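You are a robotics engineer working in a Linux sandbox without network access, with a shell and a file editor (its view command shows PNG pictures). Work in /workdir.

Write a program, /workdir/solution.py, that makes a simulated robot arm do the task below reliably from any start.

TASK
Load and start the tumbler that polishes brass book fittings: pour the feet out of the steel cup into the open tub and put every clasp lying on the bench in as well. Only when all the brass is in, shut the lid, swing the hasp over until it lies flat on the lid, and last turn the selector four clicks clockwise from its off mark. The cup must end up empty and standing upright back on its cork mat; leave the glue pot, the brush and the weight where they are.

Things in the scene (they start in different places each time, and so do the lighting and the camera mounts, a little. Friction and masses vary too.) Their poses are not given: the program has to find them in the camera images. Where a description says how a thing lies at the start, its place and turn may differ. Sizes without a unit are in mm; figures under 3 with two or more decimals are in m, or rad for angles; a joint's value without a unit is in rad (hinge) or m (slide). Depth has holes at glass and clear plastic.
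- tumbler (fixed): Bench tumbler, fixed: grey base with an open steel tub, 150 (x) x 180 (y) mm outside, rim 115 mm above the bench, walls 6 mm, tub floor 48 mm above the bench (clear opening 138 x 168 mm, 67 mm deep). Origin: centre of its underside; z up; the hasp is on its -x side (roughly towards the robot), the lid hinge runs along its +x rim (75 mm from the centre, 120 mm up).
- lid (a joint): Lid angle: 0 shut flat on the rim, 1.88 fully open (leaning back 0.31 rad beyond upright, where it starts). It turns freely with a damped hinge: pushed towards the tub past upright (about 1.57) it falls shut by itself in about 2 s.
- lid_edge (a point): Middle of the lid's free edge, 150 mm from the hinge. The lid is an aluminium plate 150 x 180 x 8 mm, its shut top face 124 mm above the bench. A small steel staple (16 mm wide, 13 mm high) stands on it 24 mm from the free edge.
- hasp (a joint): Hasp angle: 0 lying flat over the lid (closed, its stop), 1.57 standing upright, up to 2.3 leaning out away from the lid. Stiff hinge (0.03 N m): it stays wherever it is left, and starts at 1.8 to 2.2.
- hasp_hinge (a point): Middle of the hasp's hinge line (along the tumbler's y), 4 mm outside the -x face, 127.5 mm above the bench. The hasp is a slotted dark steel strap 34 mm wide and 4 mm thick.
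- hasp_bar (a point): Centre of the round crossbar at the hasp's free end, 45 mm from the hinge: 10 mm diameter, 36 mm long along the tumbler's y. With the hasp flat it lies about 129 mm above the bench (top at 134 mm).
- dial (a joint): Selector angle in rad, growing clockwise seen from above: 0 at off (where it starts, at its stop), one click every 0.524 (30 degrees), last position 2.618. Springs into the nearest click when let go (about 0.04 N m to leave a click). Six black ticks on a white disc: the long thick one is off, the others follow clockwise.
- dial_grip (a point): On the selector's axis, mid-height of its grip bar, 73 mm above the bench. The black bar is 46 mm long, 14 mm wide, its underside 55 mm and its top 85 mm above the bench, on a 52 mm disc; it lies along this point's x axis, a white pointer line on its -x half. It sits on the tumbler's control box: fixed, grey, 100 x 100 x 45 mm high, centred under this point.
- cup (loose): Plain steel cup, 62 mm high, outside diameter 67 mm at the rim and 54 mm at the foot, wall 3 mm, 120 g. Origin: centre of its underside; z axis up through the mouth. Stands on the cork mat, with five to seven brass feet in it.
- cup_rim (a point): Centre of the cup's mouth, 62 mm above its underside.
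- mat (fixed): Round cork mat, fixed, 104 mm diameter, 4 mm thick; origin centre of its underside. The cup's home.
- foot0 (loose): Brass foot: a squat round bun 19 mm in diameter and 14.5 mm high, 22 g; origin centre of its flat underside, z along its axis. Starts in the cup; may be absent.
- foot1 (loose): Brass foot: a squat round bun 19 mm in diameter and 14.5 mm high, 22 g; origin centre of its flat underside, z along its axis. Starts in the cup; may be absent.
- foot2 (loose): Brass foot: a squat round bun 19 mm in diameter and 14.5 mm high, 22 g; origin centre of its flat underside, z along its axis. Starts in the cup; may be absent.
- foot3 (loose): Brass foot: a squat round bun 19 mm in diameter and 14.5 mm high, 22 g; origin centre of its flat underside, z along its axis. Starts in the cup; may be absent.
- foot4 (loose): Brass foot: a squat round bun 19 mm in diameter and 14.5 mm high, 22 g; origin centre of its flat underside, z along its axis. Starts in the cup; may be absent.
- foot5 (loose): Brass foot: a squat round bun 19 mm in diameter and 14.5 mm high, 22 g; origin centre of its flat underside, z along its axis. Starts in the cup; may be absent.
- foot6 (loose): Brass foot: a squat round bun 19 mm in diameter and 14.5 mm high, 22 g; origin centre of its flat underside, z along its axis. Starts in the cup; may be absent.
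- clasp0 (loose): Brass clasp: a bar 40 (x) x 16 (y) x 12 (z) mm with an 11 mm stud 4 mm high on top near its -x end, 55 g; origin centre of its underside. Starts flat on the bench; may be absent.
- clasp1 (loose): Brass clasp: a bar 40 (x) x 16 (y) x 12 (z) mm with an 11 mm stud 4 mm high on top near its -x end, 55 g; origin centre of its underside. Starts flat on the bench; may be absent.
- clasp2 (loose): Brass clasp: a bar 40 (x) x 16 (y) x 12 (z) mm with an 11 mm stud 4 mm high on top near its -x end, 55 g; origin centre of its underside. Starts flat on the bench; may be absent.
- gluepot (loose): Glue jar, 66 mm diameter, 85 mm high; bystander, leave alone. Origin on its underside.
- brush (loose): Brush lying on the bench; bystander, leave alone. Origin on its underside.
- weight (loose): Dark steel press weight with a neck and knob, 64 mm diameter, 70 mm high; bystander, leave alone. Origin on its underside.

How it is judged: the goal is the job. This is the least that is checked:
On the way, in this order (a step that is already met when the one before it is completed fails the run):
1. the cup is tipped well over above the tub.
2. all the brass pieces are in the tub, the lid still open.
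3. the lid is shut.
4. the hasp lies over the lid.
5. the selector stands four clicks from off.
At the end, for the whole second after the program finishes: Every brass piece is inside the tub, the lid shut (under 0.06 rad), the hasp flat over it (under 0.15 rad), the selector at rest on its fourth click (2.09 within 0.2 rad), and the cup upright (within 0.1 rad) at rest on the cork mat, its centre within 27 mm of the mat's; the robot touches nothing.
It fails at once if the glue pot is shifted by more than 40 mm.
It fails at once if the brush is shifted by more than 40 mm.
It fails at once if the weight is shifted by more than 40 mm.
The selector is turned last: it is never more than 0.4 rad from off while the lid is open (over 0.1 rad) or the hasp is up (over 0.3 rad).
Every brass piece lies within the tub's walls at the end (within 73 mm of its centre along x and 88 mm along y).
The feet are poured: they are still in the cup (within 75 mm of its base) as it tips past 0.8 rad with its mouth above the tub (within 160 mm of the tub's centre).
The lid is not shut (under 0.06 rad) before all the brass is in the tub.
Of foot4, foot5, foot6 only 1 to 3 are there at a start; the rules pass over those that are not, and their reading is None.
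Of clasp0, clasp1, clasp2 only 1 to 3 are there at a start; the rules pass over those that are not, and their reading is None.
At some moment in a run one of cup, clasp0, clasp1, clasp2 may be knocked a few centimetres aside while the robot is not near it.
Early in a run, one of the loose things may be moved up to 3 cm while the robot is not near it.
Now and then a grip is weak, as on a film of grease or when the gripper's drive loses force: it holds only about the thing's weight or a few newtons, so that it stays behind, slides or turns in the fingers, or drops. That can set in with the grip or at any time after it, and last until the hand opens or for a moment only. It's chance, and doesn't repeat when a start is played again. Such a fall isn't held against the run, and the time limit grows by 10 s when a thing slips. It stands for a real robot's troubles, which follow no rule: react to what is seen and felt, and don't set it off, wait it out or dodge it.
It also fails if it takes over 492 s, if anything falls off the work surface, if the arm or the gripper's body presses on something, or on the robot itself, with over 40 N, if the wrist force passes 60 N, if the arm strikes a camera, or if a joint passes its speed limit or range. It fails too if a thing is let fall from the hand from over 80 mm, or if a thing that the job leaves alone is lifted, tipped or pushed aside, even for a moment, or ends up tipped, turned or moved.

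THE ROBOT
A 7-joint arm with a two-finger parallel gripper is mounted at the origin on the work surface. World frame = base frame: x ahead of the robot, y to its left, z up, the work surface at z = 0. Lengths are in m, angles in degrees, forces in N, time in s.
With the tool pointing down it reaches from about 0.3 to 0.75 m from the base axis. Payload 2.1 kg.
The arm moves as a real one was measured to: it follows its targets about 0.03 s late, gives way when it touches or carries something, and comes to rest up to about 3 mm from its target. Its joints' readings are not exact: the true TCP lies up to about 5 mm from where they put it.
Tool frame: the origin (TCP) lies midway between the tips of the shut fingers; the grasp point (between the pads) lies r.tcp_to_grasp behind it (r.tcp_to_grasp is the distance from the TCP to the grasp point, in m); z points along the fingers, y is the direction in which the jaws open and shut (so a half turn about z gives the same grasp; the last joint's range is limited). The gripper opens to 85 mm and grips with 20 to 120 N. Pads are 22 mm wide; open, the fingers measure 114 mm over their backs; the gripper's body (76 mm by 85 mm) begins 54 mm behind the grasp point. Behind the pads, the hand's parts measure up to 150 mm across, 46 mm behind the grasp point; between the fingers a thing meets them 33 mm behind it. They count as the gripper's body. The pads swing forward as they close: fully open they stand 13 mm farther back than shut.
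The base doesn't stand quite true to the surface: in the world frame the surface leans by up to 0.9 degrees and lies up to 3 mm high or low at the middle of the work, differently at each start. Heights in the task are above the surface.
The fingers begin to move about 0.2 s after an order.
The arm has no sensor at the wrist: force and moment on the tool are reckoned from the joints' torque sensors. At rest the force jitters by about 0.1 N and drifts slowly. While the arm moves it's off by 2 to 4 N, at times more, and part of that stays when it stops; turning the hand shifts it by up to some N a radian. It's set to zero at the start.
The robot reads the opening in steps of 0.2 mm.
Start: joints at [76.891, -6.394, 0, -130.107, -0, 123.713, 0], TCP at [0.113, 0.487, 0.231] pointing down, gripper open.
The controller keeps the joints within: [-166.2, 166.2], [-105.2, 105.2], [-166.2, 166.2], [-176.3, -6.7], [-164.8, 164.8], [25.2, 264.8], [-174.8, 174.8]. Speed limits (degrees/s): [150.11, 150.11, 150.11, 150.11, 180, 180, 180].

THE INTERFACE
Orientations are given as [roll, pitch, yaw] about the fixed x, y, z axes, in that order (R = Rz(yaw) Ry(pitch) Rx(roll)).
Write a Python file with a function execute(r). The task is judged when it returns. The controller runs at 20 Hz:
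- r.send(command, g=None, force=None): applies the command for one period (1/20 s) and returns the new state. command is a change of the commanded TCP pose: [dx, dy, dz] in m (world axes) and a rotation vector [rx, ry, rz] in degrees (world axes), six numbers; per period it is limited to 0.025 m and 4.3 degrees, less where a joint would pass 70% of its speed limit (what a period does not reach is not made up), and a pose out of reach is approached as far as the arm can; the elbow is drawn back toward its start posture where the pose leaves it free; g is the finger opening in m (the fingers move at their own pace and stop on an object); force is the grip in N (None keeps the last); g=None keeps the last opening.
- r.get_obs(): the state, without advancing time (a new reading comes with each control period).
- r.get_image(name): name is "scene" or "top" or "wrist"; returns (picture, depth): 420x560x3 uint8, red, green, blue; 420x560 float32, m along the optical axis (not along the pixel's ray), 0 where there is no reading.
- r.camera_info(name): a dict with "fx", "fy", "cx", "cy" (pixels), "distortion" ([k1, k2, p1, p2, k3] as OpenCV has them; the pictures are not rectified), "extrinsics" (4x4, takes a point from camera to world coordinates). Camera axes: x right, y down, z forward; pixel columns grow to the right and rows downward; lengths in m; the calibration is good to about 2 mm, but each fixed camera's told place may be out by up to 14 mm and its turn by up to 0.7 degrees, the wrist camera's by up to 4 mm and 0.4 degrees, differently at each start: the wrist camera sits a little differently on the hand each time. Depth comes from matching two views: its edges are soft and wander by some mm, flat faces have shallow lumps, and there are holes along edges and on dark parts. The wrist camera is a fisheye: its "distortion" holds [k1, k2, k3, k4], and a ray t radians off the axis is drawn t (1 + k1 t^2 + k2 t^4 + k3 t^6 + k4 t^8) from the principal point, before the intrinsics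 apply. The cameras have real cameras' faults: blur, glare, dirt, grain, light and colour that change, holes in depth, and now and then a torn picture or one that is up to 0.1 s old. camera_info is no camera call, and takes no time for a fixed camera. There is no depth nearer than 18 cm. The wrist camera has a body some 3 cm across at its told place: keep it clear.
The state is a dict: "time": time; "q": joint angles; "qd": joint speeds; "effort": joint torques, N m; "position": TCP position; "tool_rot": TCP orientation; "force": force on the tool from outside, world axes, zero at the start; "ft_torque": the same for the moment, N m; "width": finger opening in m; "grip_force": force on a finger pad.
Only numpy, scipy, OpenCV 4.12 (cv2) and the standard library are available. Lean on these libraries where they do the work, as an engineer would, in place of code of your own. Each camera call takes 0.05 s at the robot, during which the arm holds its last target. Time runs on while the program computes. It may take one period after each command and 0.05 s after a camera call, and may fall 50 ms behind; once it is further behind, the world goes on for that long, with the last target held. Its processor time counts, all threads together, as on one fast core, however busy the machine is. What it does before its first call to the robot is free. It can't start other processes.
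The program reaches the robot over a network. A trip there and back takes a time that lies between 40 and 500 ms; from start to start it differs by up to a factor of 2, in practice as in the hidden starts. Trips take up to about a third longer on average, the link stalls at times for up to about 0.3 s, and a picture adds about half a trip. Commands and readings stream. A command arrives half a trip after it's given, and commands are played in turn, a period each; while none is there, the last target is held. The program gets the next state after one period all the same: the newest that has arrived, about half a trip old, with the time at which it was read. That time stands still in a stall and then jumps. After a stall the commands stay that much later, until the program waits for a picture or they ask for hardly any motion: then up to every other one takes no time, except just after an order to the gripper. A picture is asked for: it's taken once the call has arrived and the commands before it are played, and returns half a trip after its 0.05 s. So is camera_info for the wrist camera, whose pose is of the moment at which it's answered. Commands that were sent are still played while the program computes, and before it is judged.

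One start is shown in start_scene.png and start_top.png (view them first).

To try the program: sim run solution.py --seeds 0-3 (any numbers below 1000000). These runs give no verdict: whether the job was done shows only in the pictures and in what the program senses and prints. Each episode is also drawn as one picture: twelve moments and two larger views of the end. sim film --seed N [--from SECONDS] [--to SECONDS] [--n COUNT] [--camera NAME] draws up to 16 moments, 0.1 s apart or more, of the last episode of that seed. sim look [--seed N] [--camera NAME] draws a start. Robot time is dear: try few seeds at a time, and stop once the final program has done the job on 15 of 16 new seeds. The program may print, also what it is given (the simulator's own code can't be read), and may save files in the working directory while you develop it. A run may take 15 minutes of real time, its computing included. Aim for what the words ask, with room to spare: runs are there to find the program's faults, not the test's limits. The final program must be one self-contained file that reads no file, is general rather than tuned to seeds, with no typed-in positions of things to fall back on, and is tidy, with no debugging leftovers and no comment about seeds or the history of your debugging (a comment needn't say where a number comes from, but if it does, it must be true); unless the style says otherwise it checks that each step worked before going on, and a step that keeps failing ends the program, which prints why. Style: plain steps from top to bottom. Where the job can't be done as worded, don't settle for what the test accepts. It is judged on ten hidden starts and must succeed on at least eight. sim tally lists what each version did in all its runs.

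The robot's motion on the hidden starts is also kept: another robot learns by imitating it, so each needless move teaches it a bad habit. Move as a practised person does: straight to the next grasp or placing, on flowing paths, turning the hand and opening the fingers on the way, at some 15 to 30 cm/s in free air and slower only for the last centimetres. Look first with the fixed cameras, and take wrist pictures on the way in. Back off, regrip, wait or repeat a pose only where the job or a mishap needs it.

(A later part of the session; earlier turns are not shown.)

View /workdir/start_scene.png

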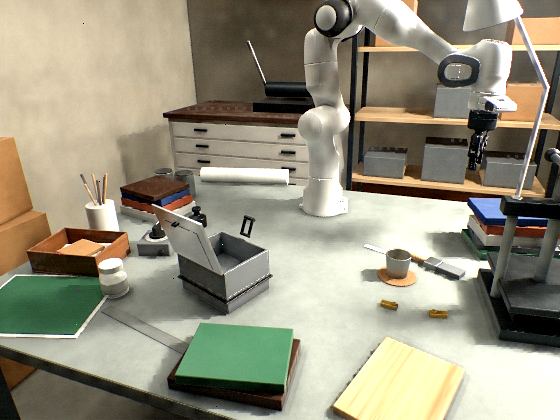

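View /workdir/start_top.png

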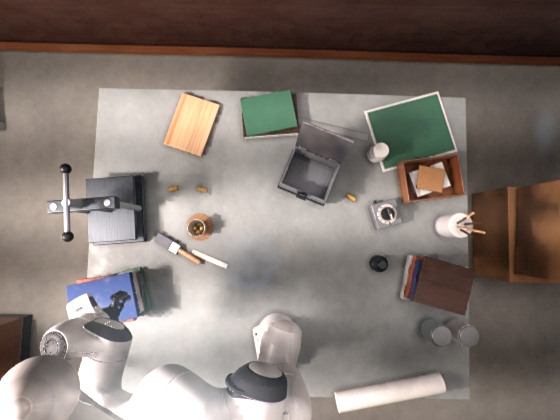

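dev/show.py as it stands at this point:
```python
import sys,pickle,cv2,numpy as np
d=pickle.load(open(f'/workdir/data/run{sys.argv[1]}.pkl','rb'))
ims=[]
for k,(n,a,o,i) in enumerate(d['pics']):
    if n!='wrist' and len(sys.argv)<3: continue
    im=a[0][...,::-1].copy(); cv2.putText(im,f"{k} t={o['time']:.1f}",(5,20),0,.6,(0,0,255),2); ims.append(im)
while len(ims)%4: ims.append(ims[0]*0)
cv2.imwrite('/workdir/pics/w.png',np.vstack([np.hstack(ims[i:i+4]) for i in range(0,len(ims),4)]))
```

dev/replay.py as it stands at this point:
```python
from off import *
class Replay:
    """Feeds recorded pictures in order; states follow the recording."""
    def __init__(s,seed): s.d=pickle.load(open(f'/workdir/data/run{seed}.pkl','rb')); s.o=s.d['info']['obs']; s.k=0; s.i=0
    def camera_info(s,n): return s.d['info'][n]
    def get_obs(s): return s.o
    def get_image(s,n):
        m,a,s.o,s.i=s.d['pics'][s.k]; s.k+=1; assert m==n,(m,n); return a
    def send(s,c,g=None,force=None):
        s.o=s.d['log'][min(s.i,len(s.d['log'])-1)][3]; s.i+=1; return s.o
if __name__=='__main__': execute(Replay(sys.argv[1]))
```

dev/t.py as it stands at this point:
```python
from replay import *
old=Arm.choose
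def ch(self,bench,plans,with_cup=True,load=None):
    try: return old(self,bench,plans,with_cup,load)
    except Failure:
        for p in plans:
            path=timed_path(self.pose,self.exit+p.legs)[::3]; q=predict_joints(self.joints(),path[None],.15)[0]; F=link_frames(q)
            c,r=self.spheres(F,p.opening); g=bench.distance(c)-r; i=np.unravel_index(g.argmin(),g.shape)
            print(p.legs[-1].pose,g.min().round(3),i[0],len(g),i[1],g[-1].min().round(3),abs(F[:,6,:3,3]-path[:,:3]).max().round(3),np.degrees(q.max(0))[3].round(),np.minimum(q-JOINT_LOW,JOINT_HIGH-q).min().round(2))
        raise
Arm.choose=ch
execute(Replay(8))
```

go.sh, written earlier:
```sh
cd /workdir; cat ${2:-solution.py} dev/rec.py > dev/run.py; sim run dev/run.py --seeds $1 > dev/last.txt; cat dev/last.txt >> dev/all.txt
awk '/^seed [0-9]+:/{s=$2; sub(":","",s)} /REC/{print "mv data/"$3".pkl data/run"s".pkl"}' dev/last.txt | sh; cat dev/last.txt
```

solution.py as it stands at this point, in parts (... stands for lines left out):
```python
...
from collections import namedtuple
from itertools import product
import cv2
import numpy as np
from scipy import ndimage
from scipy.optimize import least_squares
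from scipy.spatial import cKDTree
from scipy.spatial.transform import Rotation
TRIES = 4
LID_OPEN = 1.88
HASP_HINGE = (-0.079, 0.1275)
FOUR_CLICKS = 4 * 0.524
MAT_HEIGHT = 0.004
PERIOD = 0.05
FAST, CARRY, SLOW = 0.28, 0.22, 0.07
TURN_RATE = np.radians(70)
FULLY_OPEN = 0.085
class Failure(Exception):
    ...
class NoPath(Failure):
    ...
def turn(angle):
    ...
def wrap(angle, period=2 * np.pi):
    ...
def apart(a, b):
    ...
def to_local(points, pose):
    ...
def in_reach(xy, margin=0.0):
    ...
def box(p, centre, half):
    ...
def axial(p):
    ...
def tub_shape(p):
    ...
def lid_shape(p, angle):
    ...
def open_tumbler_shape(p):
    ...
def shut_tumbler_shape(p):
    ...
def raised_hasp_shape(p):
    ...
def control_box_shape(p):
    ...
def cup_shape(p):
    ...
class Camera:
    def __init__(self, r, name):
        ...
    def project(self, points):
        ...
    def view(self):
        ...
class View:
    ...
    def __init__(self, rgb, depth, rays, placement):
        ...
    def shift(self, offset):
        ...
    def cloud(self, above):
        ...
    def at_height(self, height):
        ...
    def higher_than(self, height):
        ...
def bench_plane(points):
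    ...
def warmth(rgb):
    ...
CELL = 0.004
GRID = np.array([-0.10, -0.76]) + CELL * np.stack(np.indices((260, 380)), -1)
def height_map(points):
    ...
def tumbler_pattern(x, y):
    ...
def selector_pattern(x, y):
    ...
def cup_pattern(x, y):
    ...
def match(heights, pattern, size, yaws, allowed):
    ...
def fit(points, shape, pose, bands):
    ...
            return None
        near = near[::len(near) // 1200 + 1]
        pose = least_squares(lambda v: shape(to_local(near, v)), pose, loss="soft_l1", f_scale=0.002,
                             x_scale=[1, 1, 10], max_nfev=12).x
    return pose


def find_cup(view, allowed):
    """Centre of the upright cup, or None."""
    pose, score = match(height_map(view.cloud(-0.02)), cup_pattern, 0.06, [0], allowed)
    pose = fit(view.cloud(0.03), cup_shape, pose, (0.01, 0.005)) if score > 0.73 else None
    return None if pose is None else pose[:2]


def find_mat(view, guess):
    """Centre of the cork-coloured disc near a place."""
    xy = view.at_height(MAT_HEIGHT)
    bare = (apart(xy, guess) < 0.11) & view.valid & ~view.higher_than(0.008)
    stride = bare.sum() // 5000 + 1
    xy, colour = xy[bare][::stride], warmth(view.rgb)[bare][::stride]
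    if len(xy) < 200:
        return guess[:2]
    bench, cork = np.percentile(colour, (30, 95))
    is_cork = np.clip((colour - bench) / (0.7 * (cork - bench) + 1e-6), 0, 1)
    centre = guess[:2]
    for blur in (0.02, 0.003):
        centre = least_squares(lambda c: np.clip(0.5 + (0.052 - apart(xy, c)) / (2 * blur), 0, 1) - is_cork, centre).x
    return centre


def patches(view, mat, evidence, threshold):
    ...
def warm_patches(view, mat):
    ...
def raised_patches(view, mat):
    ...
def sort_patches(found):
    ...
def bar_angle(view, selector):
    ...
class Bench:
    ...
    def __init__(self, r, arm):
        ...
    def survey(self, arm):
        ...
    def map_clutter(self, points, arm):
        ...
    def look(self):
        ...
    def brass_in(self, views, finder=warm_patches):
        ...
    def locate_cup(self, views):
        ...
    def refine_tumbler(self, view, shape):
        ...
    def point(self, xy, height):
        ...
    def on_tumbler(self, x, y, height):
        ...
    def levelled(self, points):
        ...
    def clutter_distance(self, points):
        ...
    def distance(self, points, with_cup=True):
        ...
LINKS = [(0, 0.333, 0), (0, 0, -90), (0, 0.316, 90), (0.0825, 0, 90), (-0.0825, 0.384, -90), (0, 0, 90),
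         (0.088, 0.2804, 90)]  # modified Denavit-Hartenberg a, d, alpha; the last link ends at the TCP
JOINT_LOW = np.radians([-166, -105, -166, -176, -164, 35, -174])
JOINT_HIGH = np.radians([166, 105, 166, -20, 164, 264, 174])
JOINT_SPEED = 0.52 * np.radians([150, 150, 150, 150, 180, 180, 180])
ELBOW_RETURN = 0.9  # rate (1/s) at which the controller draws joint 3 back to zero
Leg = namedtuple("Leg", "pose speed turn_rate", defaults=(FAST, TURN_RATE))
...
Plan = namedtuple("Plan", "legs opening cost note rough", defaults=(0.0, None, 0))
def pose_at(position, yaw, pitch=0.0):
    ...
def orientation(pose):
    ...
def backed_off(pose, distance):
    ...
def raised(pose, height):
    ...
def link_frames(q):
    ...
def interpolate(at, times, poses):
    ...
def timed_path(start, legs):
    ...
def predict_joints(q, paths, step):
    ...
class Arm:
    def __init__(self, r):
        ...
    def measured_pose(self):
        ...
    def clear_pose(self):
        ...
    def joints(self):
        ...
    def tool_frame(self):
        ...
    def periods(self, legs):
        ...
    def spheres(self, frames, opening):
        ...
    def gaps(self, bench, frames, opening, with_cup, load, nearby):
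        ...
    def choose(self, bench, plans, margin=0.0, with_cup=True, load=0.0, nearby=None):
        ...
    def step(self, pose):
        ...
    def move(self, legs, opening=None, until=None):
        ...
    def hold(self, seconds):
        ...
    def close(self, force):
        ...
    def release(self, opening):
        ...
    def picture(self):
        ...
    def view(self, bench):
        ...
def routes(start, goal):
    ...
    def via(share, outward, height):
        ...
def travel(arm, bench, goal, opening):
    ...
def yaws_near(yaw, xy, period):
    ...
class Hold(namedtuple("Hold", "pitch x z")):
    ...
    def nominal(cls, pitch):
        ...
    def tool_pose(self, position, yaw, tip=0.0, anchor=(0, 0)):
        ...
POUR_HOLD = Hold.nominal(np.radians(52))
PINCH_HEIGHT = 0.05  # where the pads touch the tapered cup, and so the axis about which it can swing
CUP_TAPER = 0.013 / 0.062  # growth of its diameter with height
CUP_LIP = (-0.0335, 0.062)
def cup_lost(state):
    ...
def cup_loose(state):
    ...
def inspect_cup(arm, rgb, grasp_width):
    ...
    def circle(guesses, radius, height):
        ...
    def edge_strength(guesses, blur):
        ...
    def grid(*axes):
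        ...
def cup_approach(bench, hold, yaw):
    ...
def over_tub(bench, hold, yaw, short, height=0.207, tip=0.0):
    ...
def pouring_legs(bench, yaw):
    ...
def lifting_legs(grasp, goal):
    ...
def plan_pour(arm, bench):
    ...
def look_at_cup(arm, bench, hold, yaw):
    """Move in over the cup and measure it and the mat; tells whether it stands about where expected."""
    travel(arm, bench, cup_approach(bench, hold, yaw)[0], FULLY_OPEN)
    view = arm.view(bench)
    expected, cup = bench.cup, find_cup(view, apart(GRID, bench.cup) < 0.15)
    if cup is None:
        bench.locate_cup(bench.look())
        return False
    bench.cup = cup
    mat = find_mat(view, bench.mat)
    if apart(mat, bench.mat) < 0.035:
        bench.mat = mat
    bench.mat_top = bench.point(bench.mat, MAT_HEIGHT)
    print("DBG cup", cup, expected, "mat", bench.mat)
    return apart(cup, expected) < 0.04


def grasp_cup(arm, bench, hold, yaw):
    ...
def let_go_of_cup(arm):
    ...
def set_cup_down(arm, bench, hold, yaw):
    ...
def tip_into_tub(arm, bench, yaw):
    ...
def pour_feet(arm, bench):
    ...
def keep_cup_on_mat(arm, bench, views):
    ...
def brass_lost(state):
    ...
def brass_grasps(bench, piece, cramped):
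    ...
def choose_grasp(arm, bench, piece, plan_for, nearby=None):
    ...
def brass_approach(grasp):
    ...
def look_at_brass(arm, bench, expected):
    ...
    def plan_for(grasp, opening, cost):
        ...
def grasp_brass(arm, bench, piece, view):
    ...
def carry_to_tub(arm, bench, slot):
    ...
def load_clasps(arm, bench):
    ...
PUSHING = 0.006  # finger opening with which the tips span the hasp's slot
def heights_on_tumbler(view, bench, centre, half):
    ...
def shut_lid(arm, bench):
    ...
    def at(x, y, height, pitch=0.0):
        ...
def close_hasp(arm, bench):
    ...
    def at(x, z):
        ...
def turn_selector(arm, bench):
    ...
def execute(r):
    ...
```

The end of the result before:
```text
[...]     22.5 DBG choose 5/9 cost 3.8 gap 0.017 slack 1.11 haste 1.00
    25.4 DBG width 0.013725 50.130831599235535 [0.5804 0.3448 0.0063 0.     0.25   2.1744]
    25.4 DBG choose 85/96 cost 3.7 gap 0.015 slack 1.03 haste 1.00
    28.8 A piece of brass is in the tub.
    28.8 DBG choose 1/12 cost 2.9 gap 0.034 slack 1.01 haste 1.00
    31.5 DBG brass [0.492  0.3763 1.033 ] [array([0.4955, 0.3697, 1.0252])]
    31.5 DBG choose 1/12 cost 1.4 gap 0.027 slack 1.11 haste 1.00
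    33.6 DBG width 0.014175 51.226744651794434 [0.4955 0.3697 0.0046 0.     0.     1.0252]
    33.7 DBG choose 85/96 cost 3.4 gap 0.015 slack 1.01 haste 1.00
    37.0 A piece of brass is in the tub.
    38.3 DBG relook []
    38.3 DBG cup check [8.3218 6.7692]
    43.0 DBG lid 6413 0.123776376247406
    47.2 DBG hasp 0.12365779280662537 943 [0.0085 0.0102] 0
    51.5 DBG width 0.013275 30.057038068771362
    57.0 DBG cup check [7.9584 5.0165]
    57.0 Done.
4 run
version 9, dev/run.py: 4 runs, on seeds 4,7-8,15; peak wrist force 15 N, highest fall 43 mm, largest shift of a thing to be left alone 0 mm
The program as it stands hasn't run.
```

```bash
cd /workdir; cat > dev/inject.py <<'E'

class _Inj:
    def __init__(s,r): s.r=r; s.n=0; s.prev=1; s.t=0; s.done=False; s.o=r.get_obs(); s.fake=0; s.cups=0; s.cl=0; s.k=0; s.dial=0; s.kind=None
    def __getattr__(s,a): return getattr(s.r,a)
    def send(s,c,g=None,force=None):
        o=s.o
        if g==0 and s.prev!=0:
            s.t=0; s.k=0; s.yaw=o['tool_rot'][2]
            if force>100: s.cups+=1; s.kind=('cup',s.cups)
            elif force==50: s.cl+=1; s.kind=('cl',s.cl)
            else: s.dial+=1; s.kind=('dial',s.dial)
        s.prev=g; s.t+=1
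        if g==0:
            if s.kind==('cup',STAY) and s.t>8 and abs(c[2])>0 and s.k<14 or s.kind==('cup',STAY) and 0<s.k<14: g=.075; s.k+=1
            if s.kind==('cup',PIVOT) and (o['tool_rot'][1]<AT or s.k) and s.k<12: g=.0645; s.k+=1; s.fake=30
            if s.kind==('cl',1) and (o['position'][2]>.06 and s.t>15 or s.k) and s.k<5: g=.024; s.k+=1
            if s.kind==('dial',1) and abs((o['tool_rot'][2]-s.yaw+180)%360-180)>25: g=.06
        s.o=s.r.send(c,g,force)
        if s.fake: s.fake-=1; s.o=dict(s.o,grip_force=100.)
        return s.o
_ex0=execute
def execute(r): _ex0(_Inj(r))
E
(cat solution.py dev/inject.py; echo "STAY,PIVOT,AT=1,2,25") > dev/v_inj.py; sh dev/go.sh 14 dev/v_inj.py | grep -v -e 'choose' -e printed -e tumbler -e REC; cd dev; python3 show.py 14
```

View /workdir/pics/w.png

```text
seed 14: ran (38.03 s, 1.77 s of it while the program computed)
  peaks (forces smoothed over 0.04 s; joint_speed as a share of its limit): {'wrist_N': 8.08, 'joint_speed': 0.5}
    6.7 DBG cup [ 0.3191 -0.3673] [ 0.3247 -0.363 ] mat [ 0.3245 -0.3664]
    9.3 DBG width 0.06075 117.53576163522212
    11.0 The cup slipped out of the fingers.
    14.0 DBG cup [ 0.3195 -0.3673] [ 0.3191 -0.3673] mat [ 0.3253 -0.3657]
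    16.5 DBG width 0.0612 117.8670209844131
    25.3 The cup slipped out of the fingers.
    36.5 DBG cup [ 0.3391 -0.244 ] [ 0.3195 -0.3673] mat [ 0.3241 -0.3649]
    36.6 Stopped: there is no clear path
seed 14 drawn, picture: /workdir/pics/film_38_14.png
1 run
```

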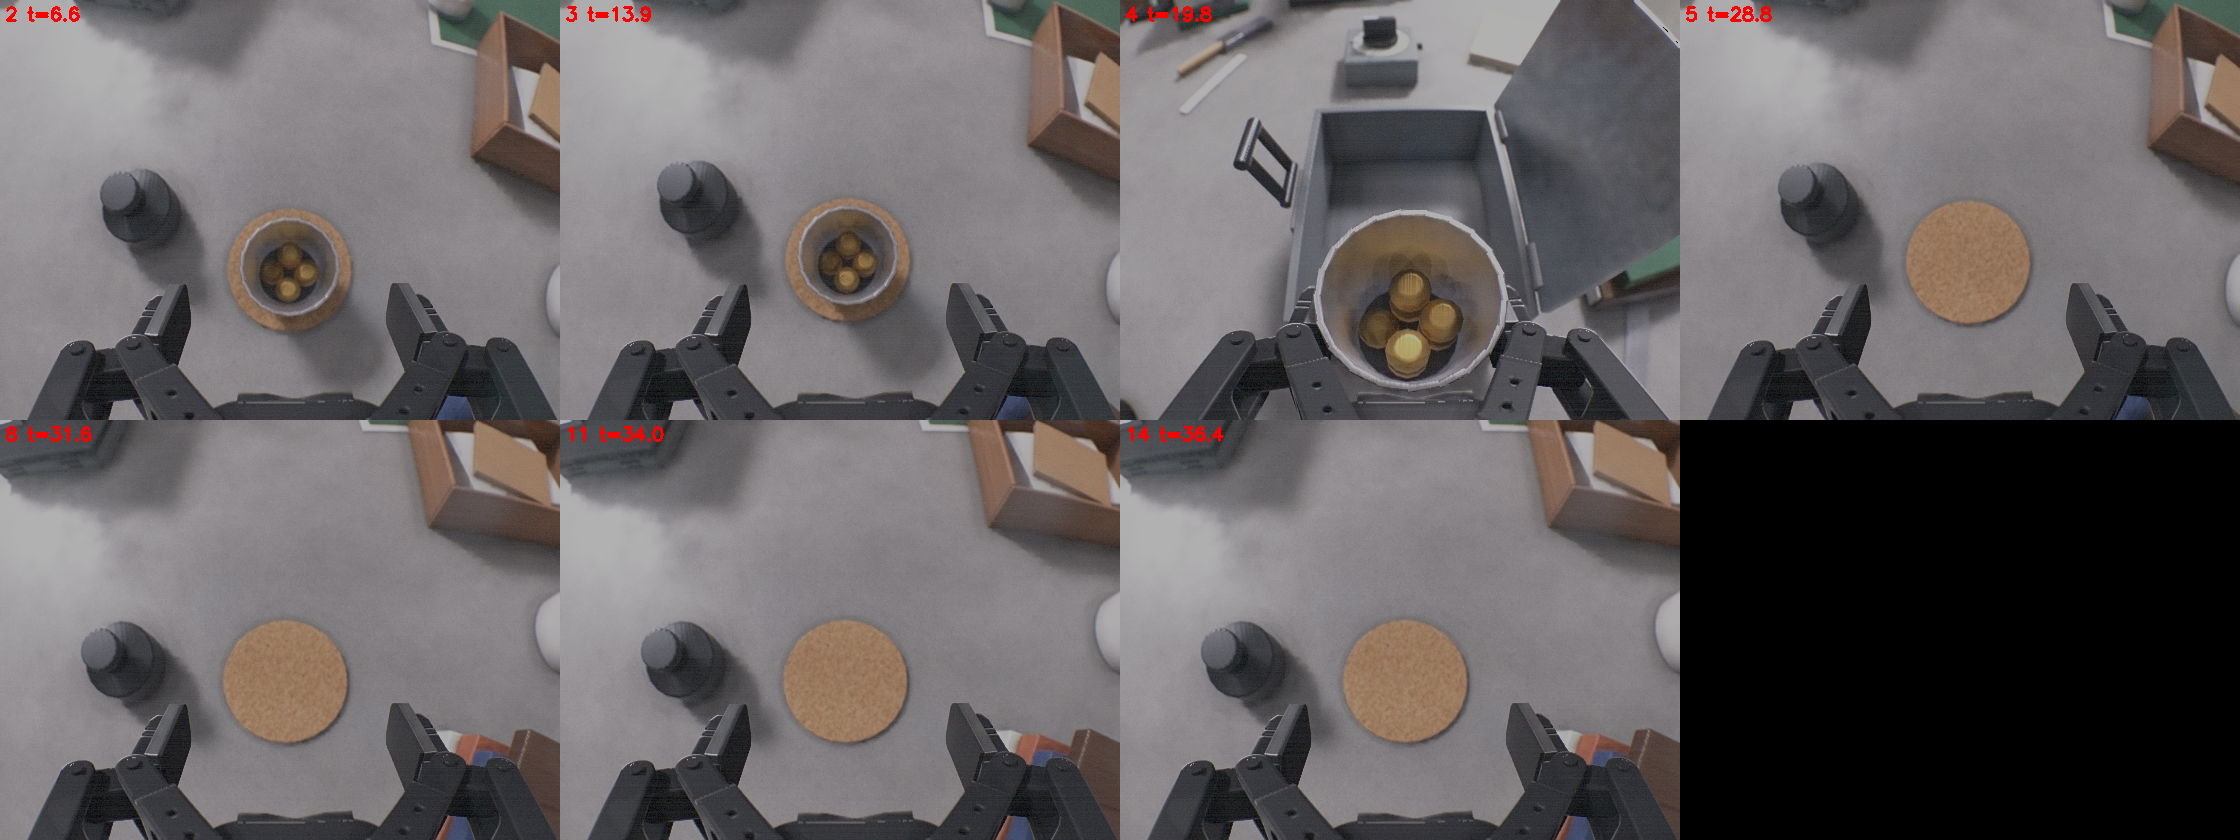

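```bash
cd /workdir; python3 - <<'E'
import pickle,numpy as np
for f,a,b in (('data/run13.pkl',27.8,29),('data/keep/run9.pkl',31.7,32.3),('data/run12.pkl',49.2,49.7)):
  print(f,[(round(o['time'],2),round(o['width']*1e3,1),round(o['grip_force']),round(o['position'][2]*1e3)) for c,g,_,o in pickle.load(open(f,'rb'))['log'] if a<o['time']<b])
s=open('solution.py').read()
def rep(a,b):
    global s
    assert s.count(a)==1,(s.count(a),a); s=s.replace(a,b)
def between(a,b,new):
    global s
    i=s.index(a); j=s.index(b,i) if b else len(s); s=s[:i]+new+s[j:]
between("def find_cup","def find_mat",'''def find_cup(view, allowed):
    """Centre of the upright cup, or None. Unlike the weight, which is as wide, it is hollow."""
    points = view.cloud(-0.02)
    pose, score = match(height_map(points), cup_pattern, 0.06, [0], allowed)
    pose = fit(view.cloud(0.03), cup_shape, pose, (0.01, 0.005)) if score > 0.73 else None
    if pose is None:
        return None
    inside = points[apart(points, pose) < 0.018, 2]
    return pose[:2] if len(inside) and np.mean(inside > 0.048) < 0.15 else None


''')
rep('''        bench.locate_cup(bench.look())
        return False
''','''        if not any(bench.locate_cup(bench.look()) for _ in range(TRIES)):
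            raise Failure("the cup is not standing upright anywhere on the bench")
        return False
''')
open('solution.py','w').write(s)
E
sed -i 's/g=.0645/g=.0618/' dev/inject.py; cd dev;  export OMP_NUM_THREADS=1 OPENBLAS_NUM_THREADS=1; cat > t.py <<'E'
from replay import *
import glob,re
for f in sorted(glob.glob('../data/run*.pkl')):
  s=re.findall(r'\d+',f)[0]; r=Replay(s); arm=Arm(r); b=Bench(r,arm); out=[]
  for k,(n,a,o,_) in enumerate(r.d['pics']):
    if n=='scene' or n=='wrist' and o['width']<.08: continue
    if n=='wrist': arm.state=o; v=View(*a,arm.camera.rays,arm.tool_frame()@arm.mount); al=apart(GRID,b.cup)<.15
    else: c=b.cameras[0]; v=View(*a,c.rays,c.placement); al=in_reach(GRID,.03)&(apart(GRID,b.tumbler)>.11)
    P=v.cloud(-.02); pose,sc=match(height_map(P),cup_pattern,.06,[0],al); c=find_cup(v,al)
    out.append(f"{n[0]}{sc:.2f}"+('/NONE' if c is None else f"/{np.mean(P[apart(P,c)<.018,2]>.048):.2f}"))
  print(s,*out)
E
python3 t.py; cd ..; (cat solution.py dev/inject.py; echo "STAY,PIVOT,AT=0,1,25") > dev/v_inj.py; sh dev/go.sh 14 dev/v_inj.py | grep -v -e 'choose' -e printed -e tumbler -e REC; cd dev; python3 show.py 14
```

View /workdir/pics/w.png

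```text
data/run13.pkl [(27.85, 14.2, 52, 3), (28.04, 15.5, 17, 2), (28.09, 15.5, 17, 2), (28.17, 15.5, 17, 2), (28.22, 15.5, 16, 2), (28.27, 15.5, 16, 2), (28.29, 15.5, 16, 2), (28.33, 15.5, 16, 2), (28.38, 15.5, 16, 2), (28.43, 15.5, 16, 2), (28.48, 15.5, 16, 2), (28.53, 15.5, 16, 2), (28.58, 15.5, 16, 2), (28.63, 15.5, 16, 2), (28.68, 15.5, 16, 2), (28.77, 15.5, 16, 3), (28.82, 15.5, 16, 4), (28.87, 15.5, 16, 7), (28.92, 15.5, 16, 12), (28.97, 15.5, 16, 19)]
data/keep/run9.pkl [(31.72, 14.4, 52, 159), (31.77, 14.4, 52, 158), (31.82, 14.4, 52, 156), (31.87, 15.5, 16, 153), (31.9, 15.8, 6, 150), (31.94, 15.8, 5, 145), (31.99, 14.6, 33, 137), (32.02, 13.9, 54, 132), (32.08, 13.9, 54, 124), (32.12, 13.9, 54, 115), (32.2, 13.9, 54, 104), (32.25, 13.9, 54, 97)]
data/run12.pkl [(49.21, 72.7, 0, 21), (49.26, 65.9, 32, 21), (49.36, 63.7, 120, 24), (49.41, 63.0, 58, 23), (49.42, 62.1, 118, 23), (49.42, 62.1, 118, 23), (49.42, 62.1, 118, 23), (49.59, 62.1, 118, 22), (49.64, 62.1, 118, 22), (49.69, 62.1, 118, 22)]
0 t0.88/0.00 w0.98/0.00 t0.89/0.00 t0.88/0.00 w1.00/0.00 w0.99/0.00
1 t0.90/0.00 w0.98/0.00 t0.91/0.00 t0.90/0.00
10 t0.90/0.00 w0.98/0.00 t0.90/0.00 t0.92/0.00
11 t0.89/0.00 w0.99/0.00 t0.90/0.00 t0.86/0.00
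12 t0.86/0.00 w0.98/0.00 t0.86/0.00 w1.00/0.00 w0.99/0.00 t0.89/0.00
13 t0.90/0.00 w0.96/0.00 t0.92/0.00 t0.90/0.00 t0.92/0.00 w0.99/0.00 w0.99/0.00 t0.90/0.00
14 t0.85/0.00 w0.99/0.00 w0.98/0.00 w0.73/NONE t0.73/0.00 w0.72/NONE t0.70/NONE w0.73/NONE t0.71/NONE w0.73/0.00
15 t0.88/0.00 w0.98/0.00 t0.88/0.00 t0.93/0.00
16 t0.93/0.00 w0.97/0.00 t0.88/0.00 t0.85/0.00
2 t0.89/0.00 w0.97/0.00 t0.91/0.00 t0.89/0.00
3 t0.87/0.00 w0.99/0.00
4 t0.89/0.00 w0.98/0.00 t0.86/0.00 t0.87/0.00
5 t0.88/0.00 w0.98/0.00 t0.86/0.00 t0.86/0.00
6 t0.89/0.00 w0.98/0.00 t0.85/0.00 w0.99/0.00 w0.99/0.00 t0.91/0.00
7 t0.92/0.00 w0.98/0.00 t0.92/0.00 t0.89/0.00
8 t0.89/0.00 w0.99/0.00 t0.93/0.00 t0.93/0.00
9 t0.90/0.00 w0.99/0.00 t0.88/0.00 t0.87/0.00
seed 14: stopped at 56.85 s: the force at the wrist passed 60 N (56.85 s, 1.62 s of it while the program computed)
  peaks (forces smoothed over 0.04 s; joint_speed as a share of its limit): {'wrist_N': 60.02, 'joint_speed': 0.5}
    6.6 DBG cup [ 0.319  -0.3674] [ 0.3247 -0.363 ] mat [ 0.3243 -0.3664]
    9.2 DBG width 0.06075 117.48305605565292
    18.9 DBG inspect 40.99197157556318 [-1.25  0.75 -3.  ] 0.044634615384615384 0.0 [-0.0515 -0.0325 -0.0259]
    22.5 The feet are poured.
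    25.7 DBG brass [ 0.6792 -0.2374  1.8786] [array([ 0.6804, -0.233 ,  1.9467])]
    27.9 DBG width 0.014175 52.25363910198212 [ 0.6804 -0.233   0.0035  0.      0.     -1.1949]
    30.4 A piece of brass slipped out of the fingers.
    33.8 DBG brass [ 0.5247 -0.1755  2.1667] [array([ 0.5249, -0.1754,  2.148 ])]
    36.0 DBG width 0.0144 53.14651608467102 [ 0.5249 -0.1754  0.0021  0.      0.     -0.9936]
    38.7 A piece of brass is in the tub.
    39.9 DBG relook []
    39.9 DBG cup check [ 1.4894 -3.1566]
    44.5 DBG lid 6661 0.12377536296844482
    48.7 DBG hasp 0.12398120015859604 970 [0.0085 0.0101] 0
    51.0 DBG selector [0.5409 0.2963 0.088 ] [0.5416 0.2959 0.    ] -3.0326481086283708 -2.9517301221671226
    51.0 DBG turned 0.0
    53.0 DBG width 0.0135 29.90479588508606
seed 14 drawn, picture: /workdir/pics/film_39_14.png
1 run
```

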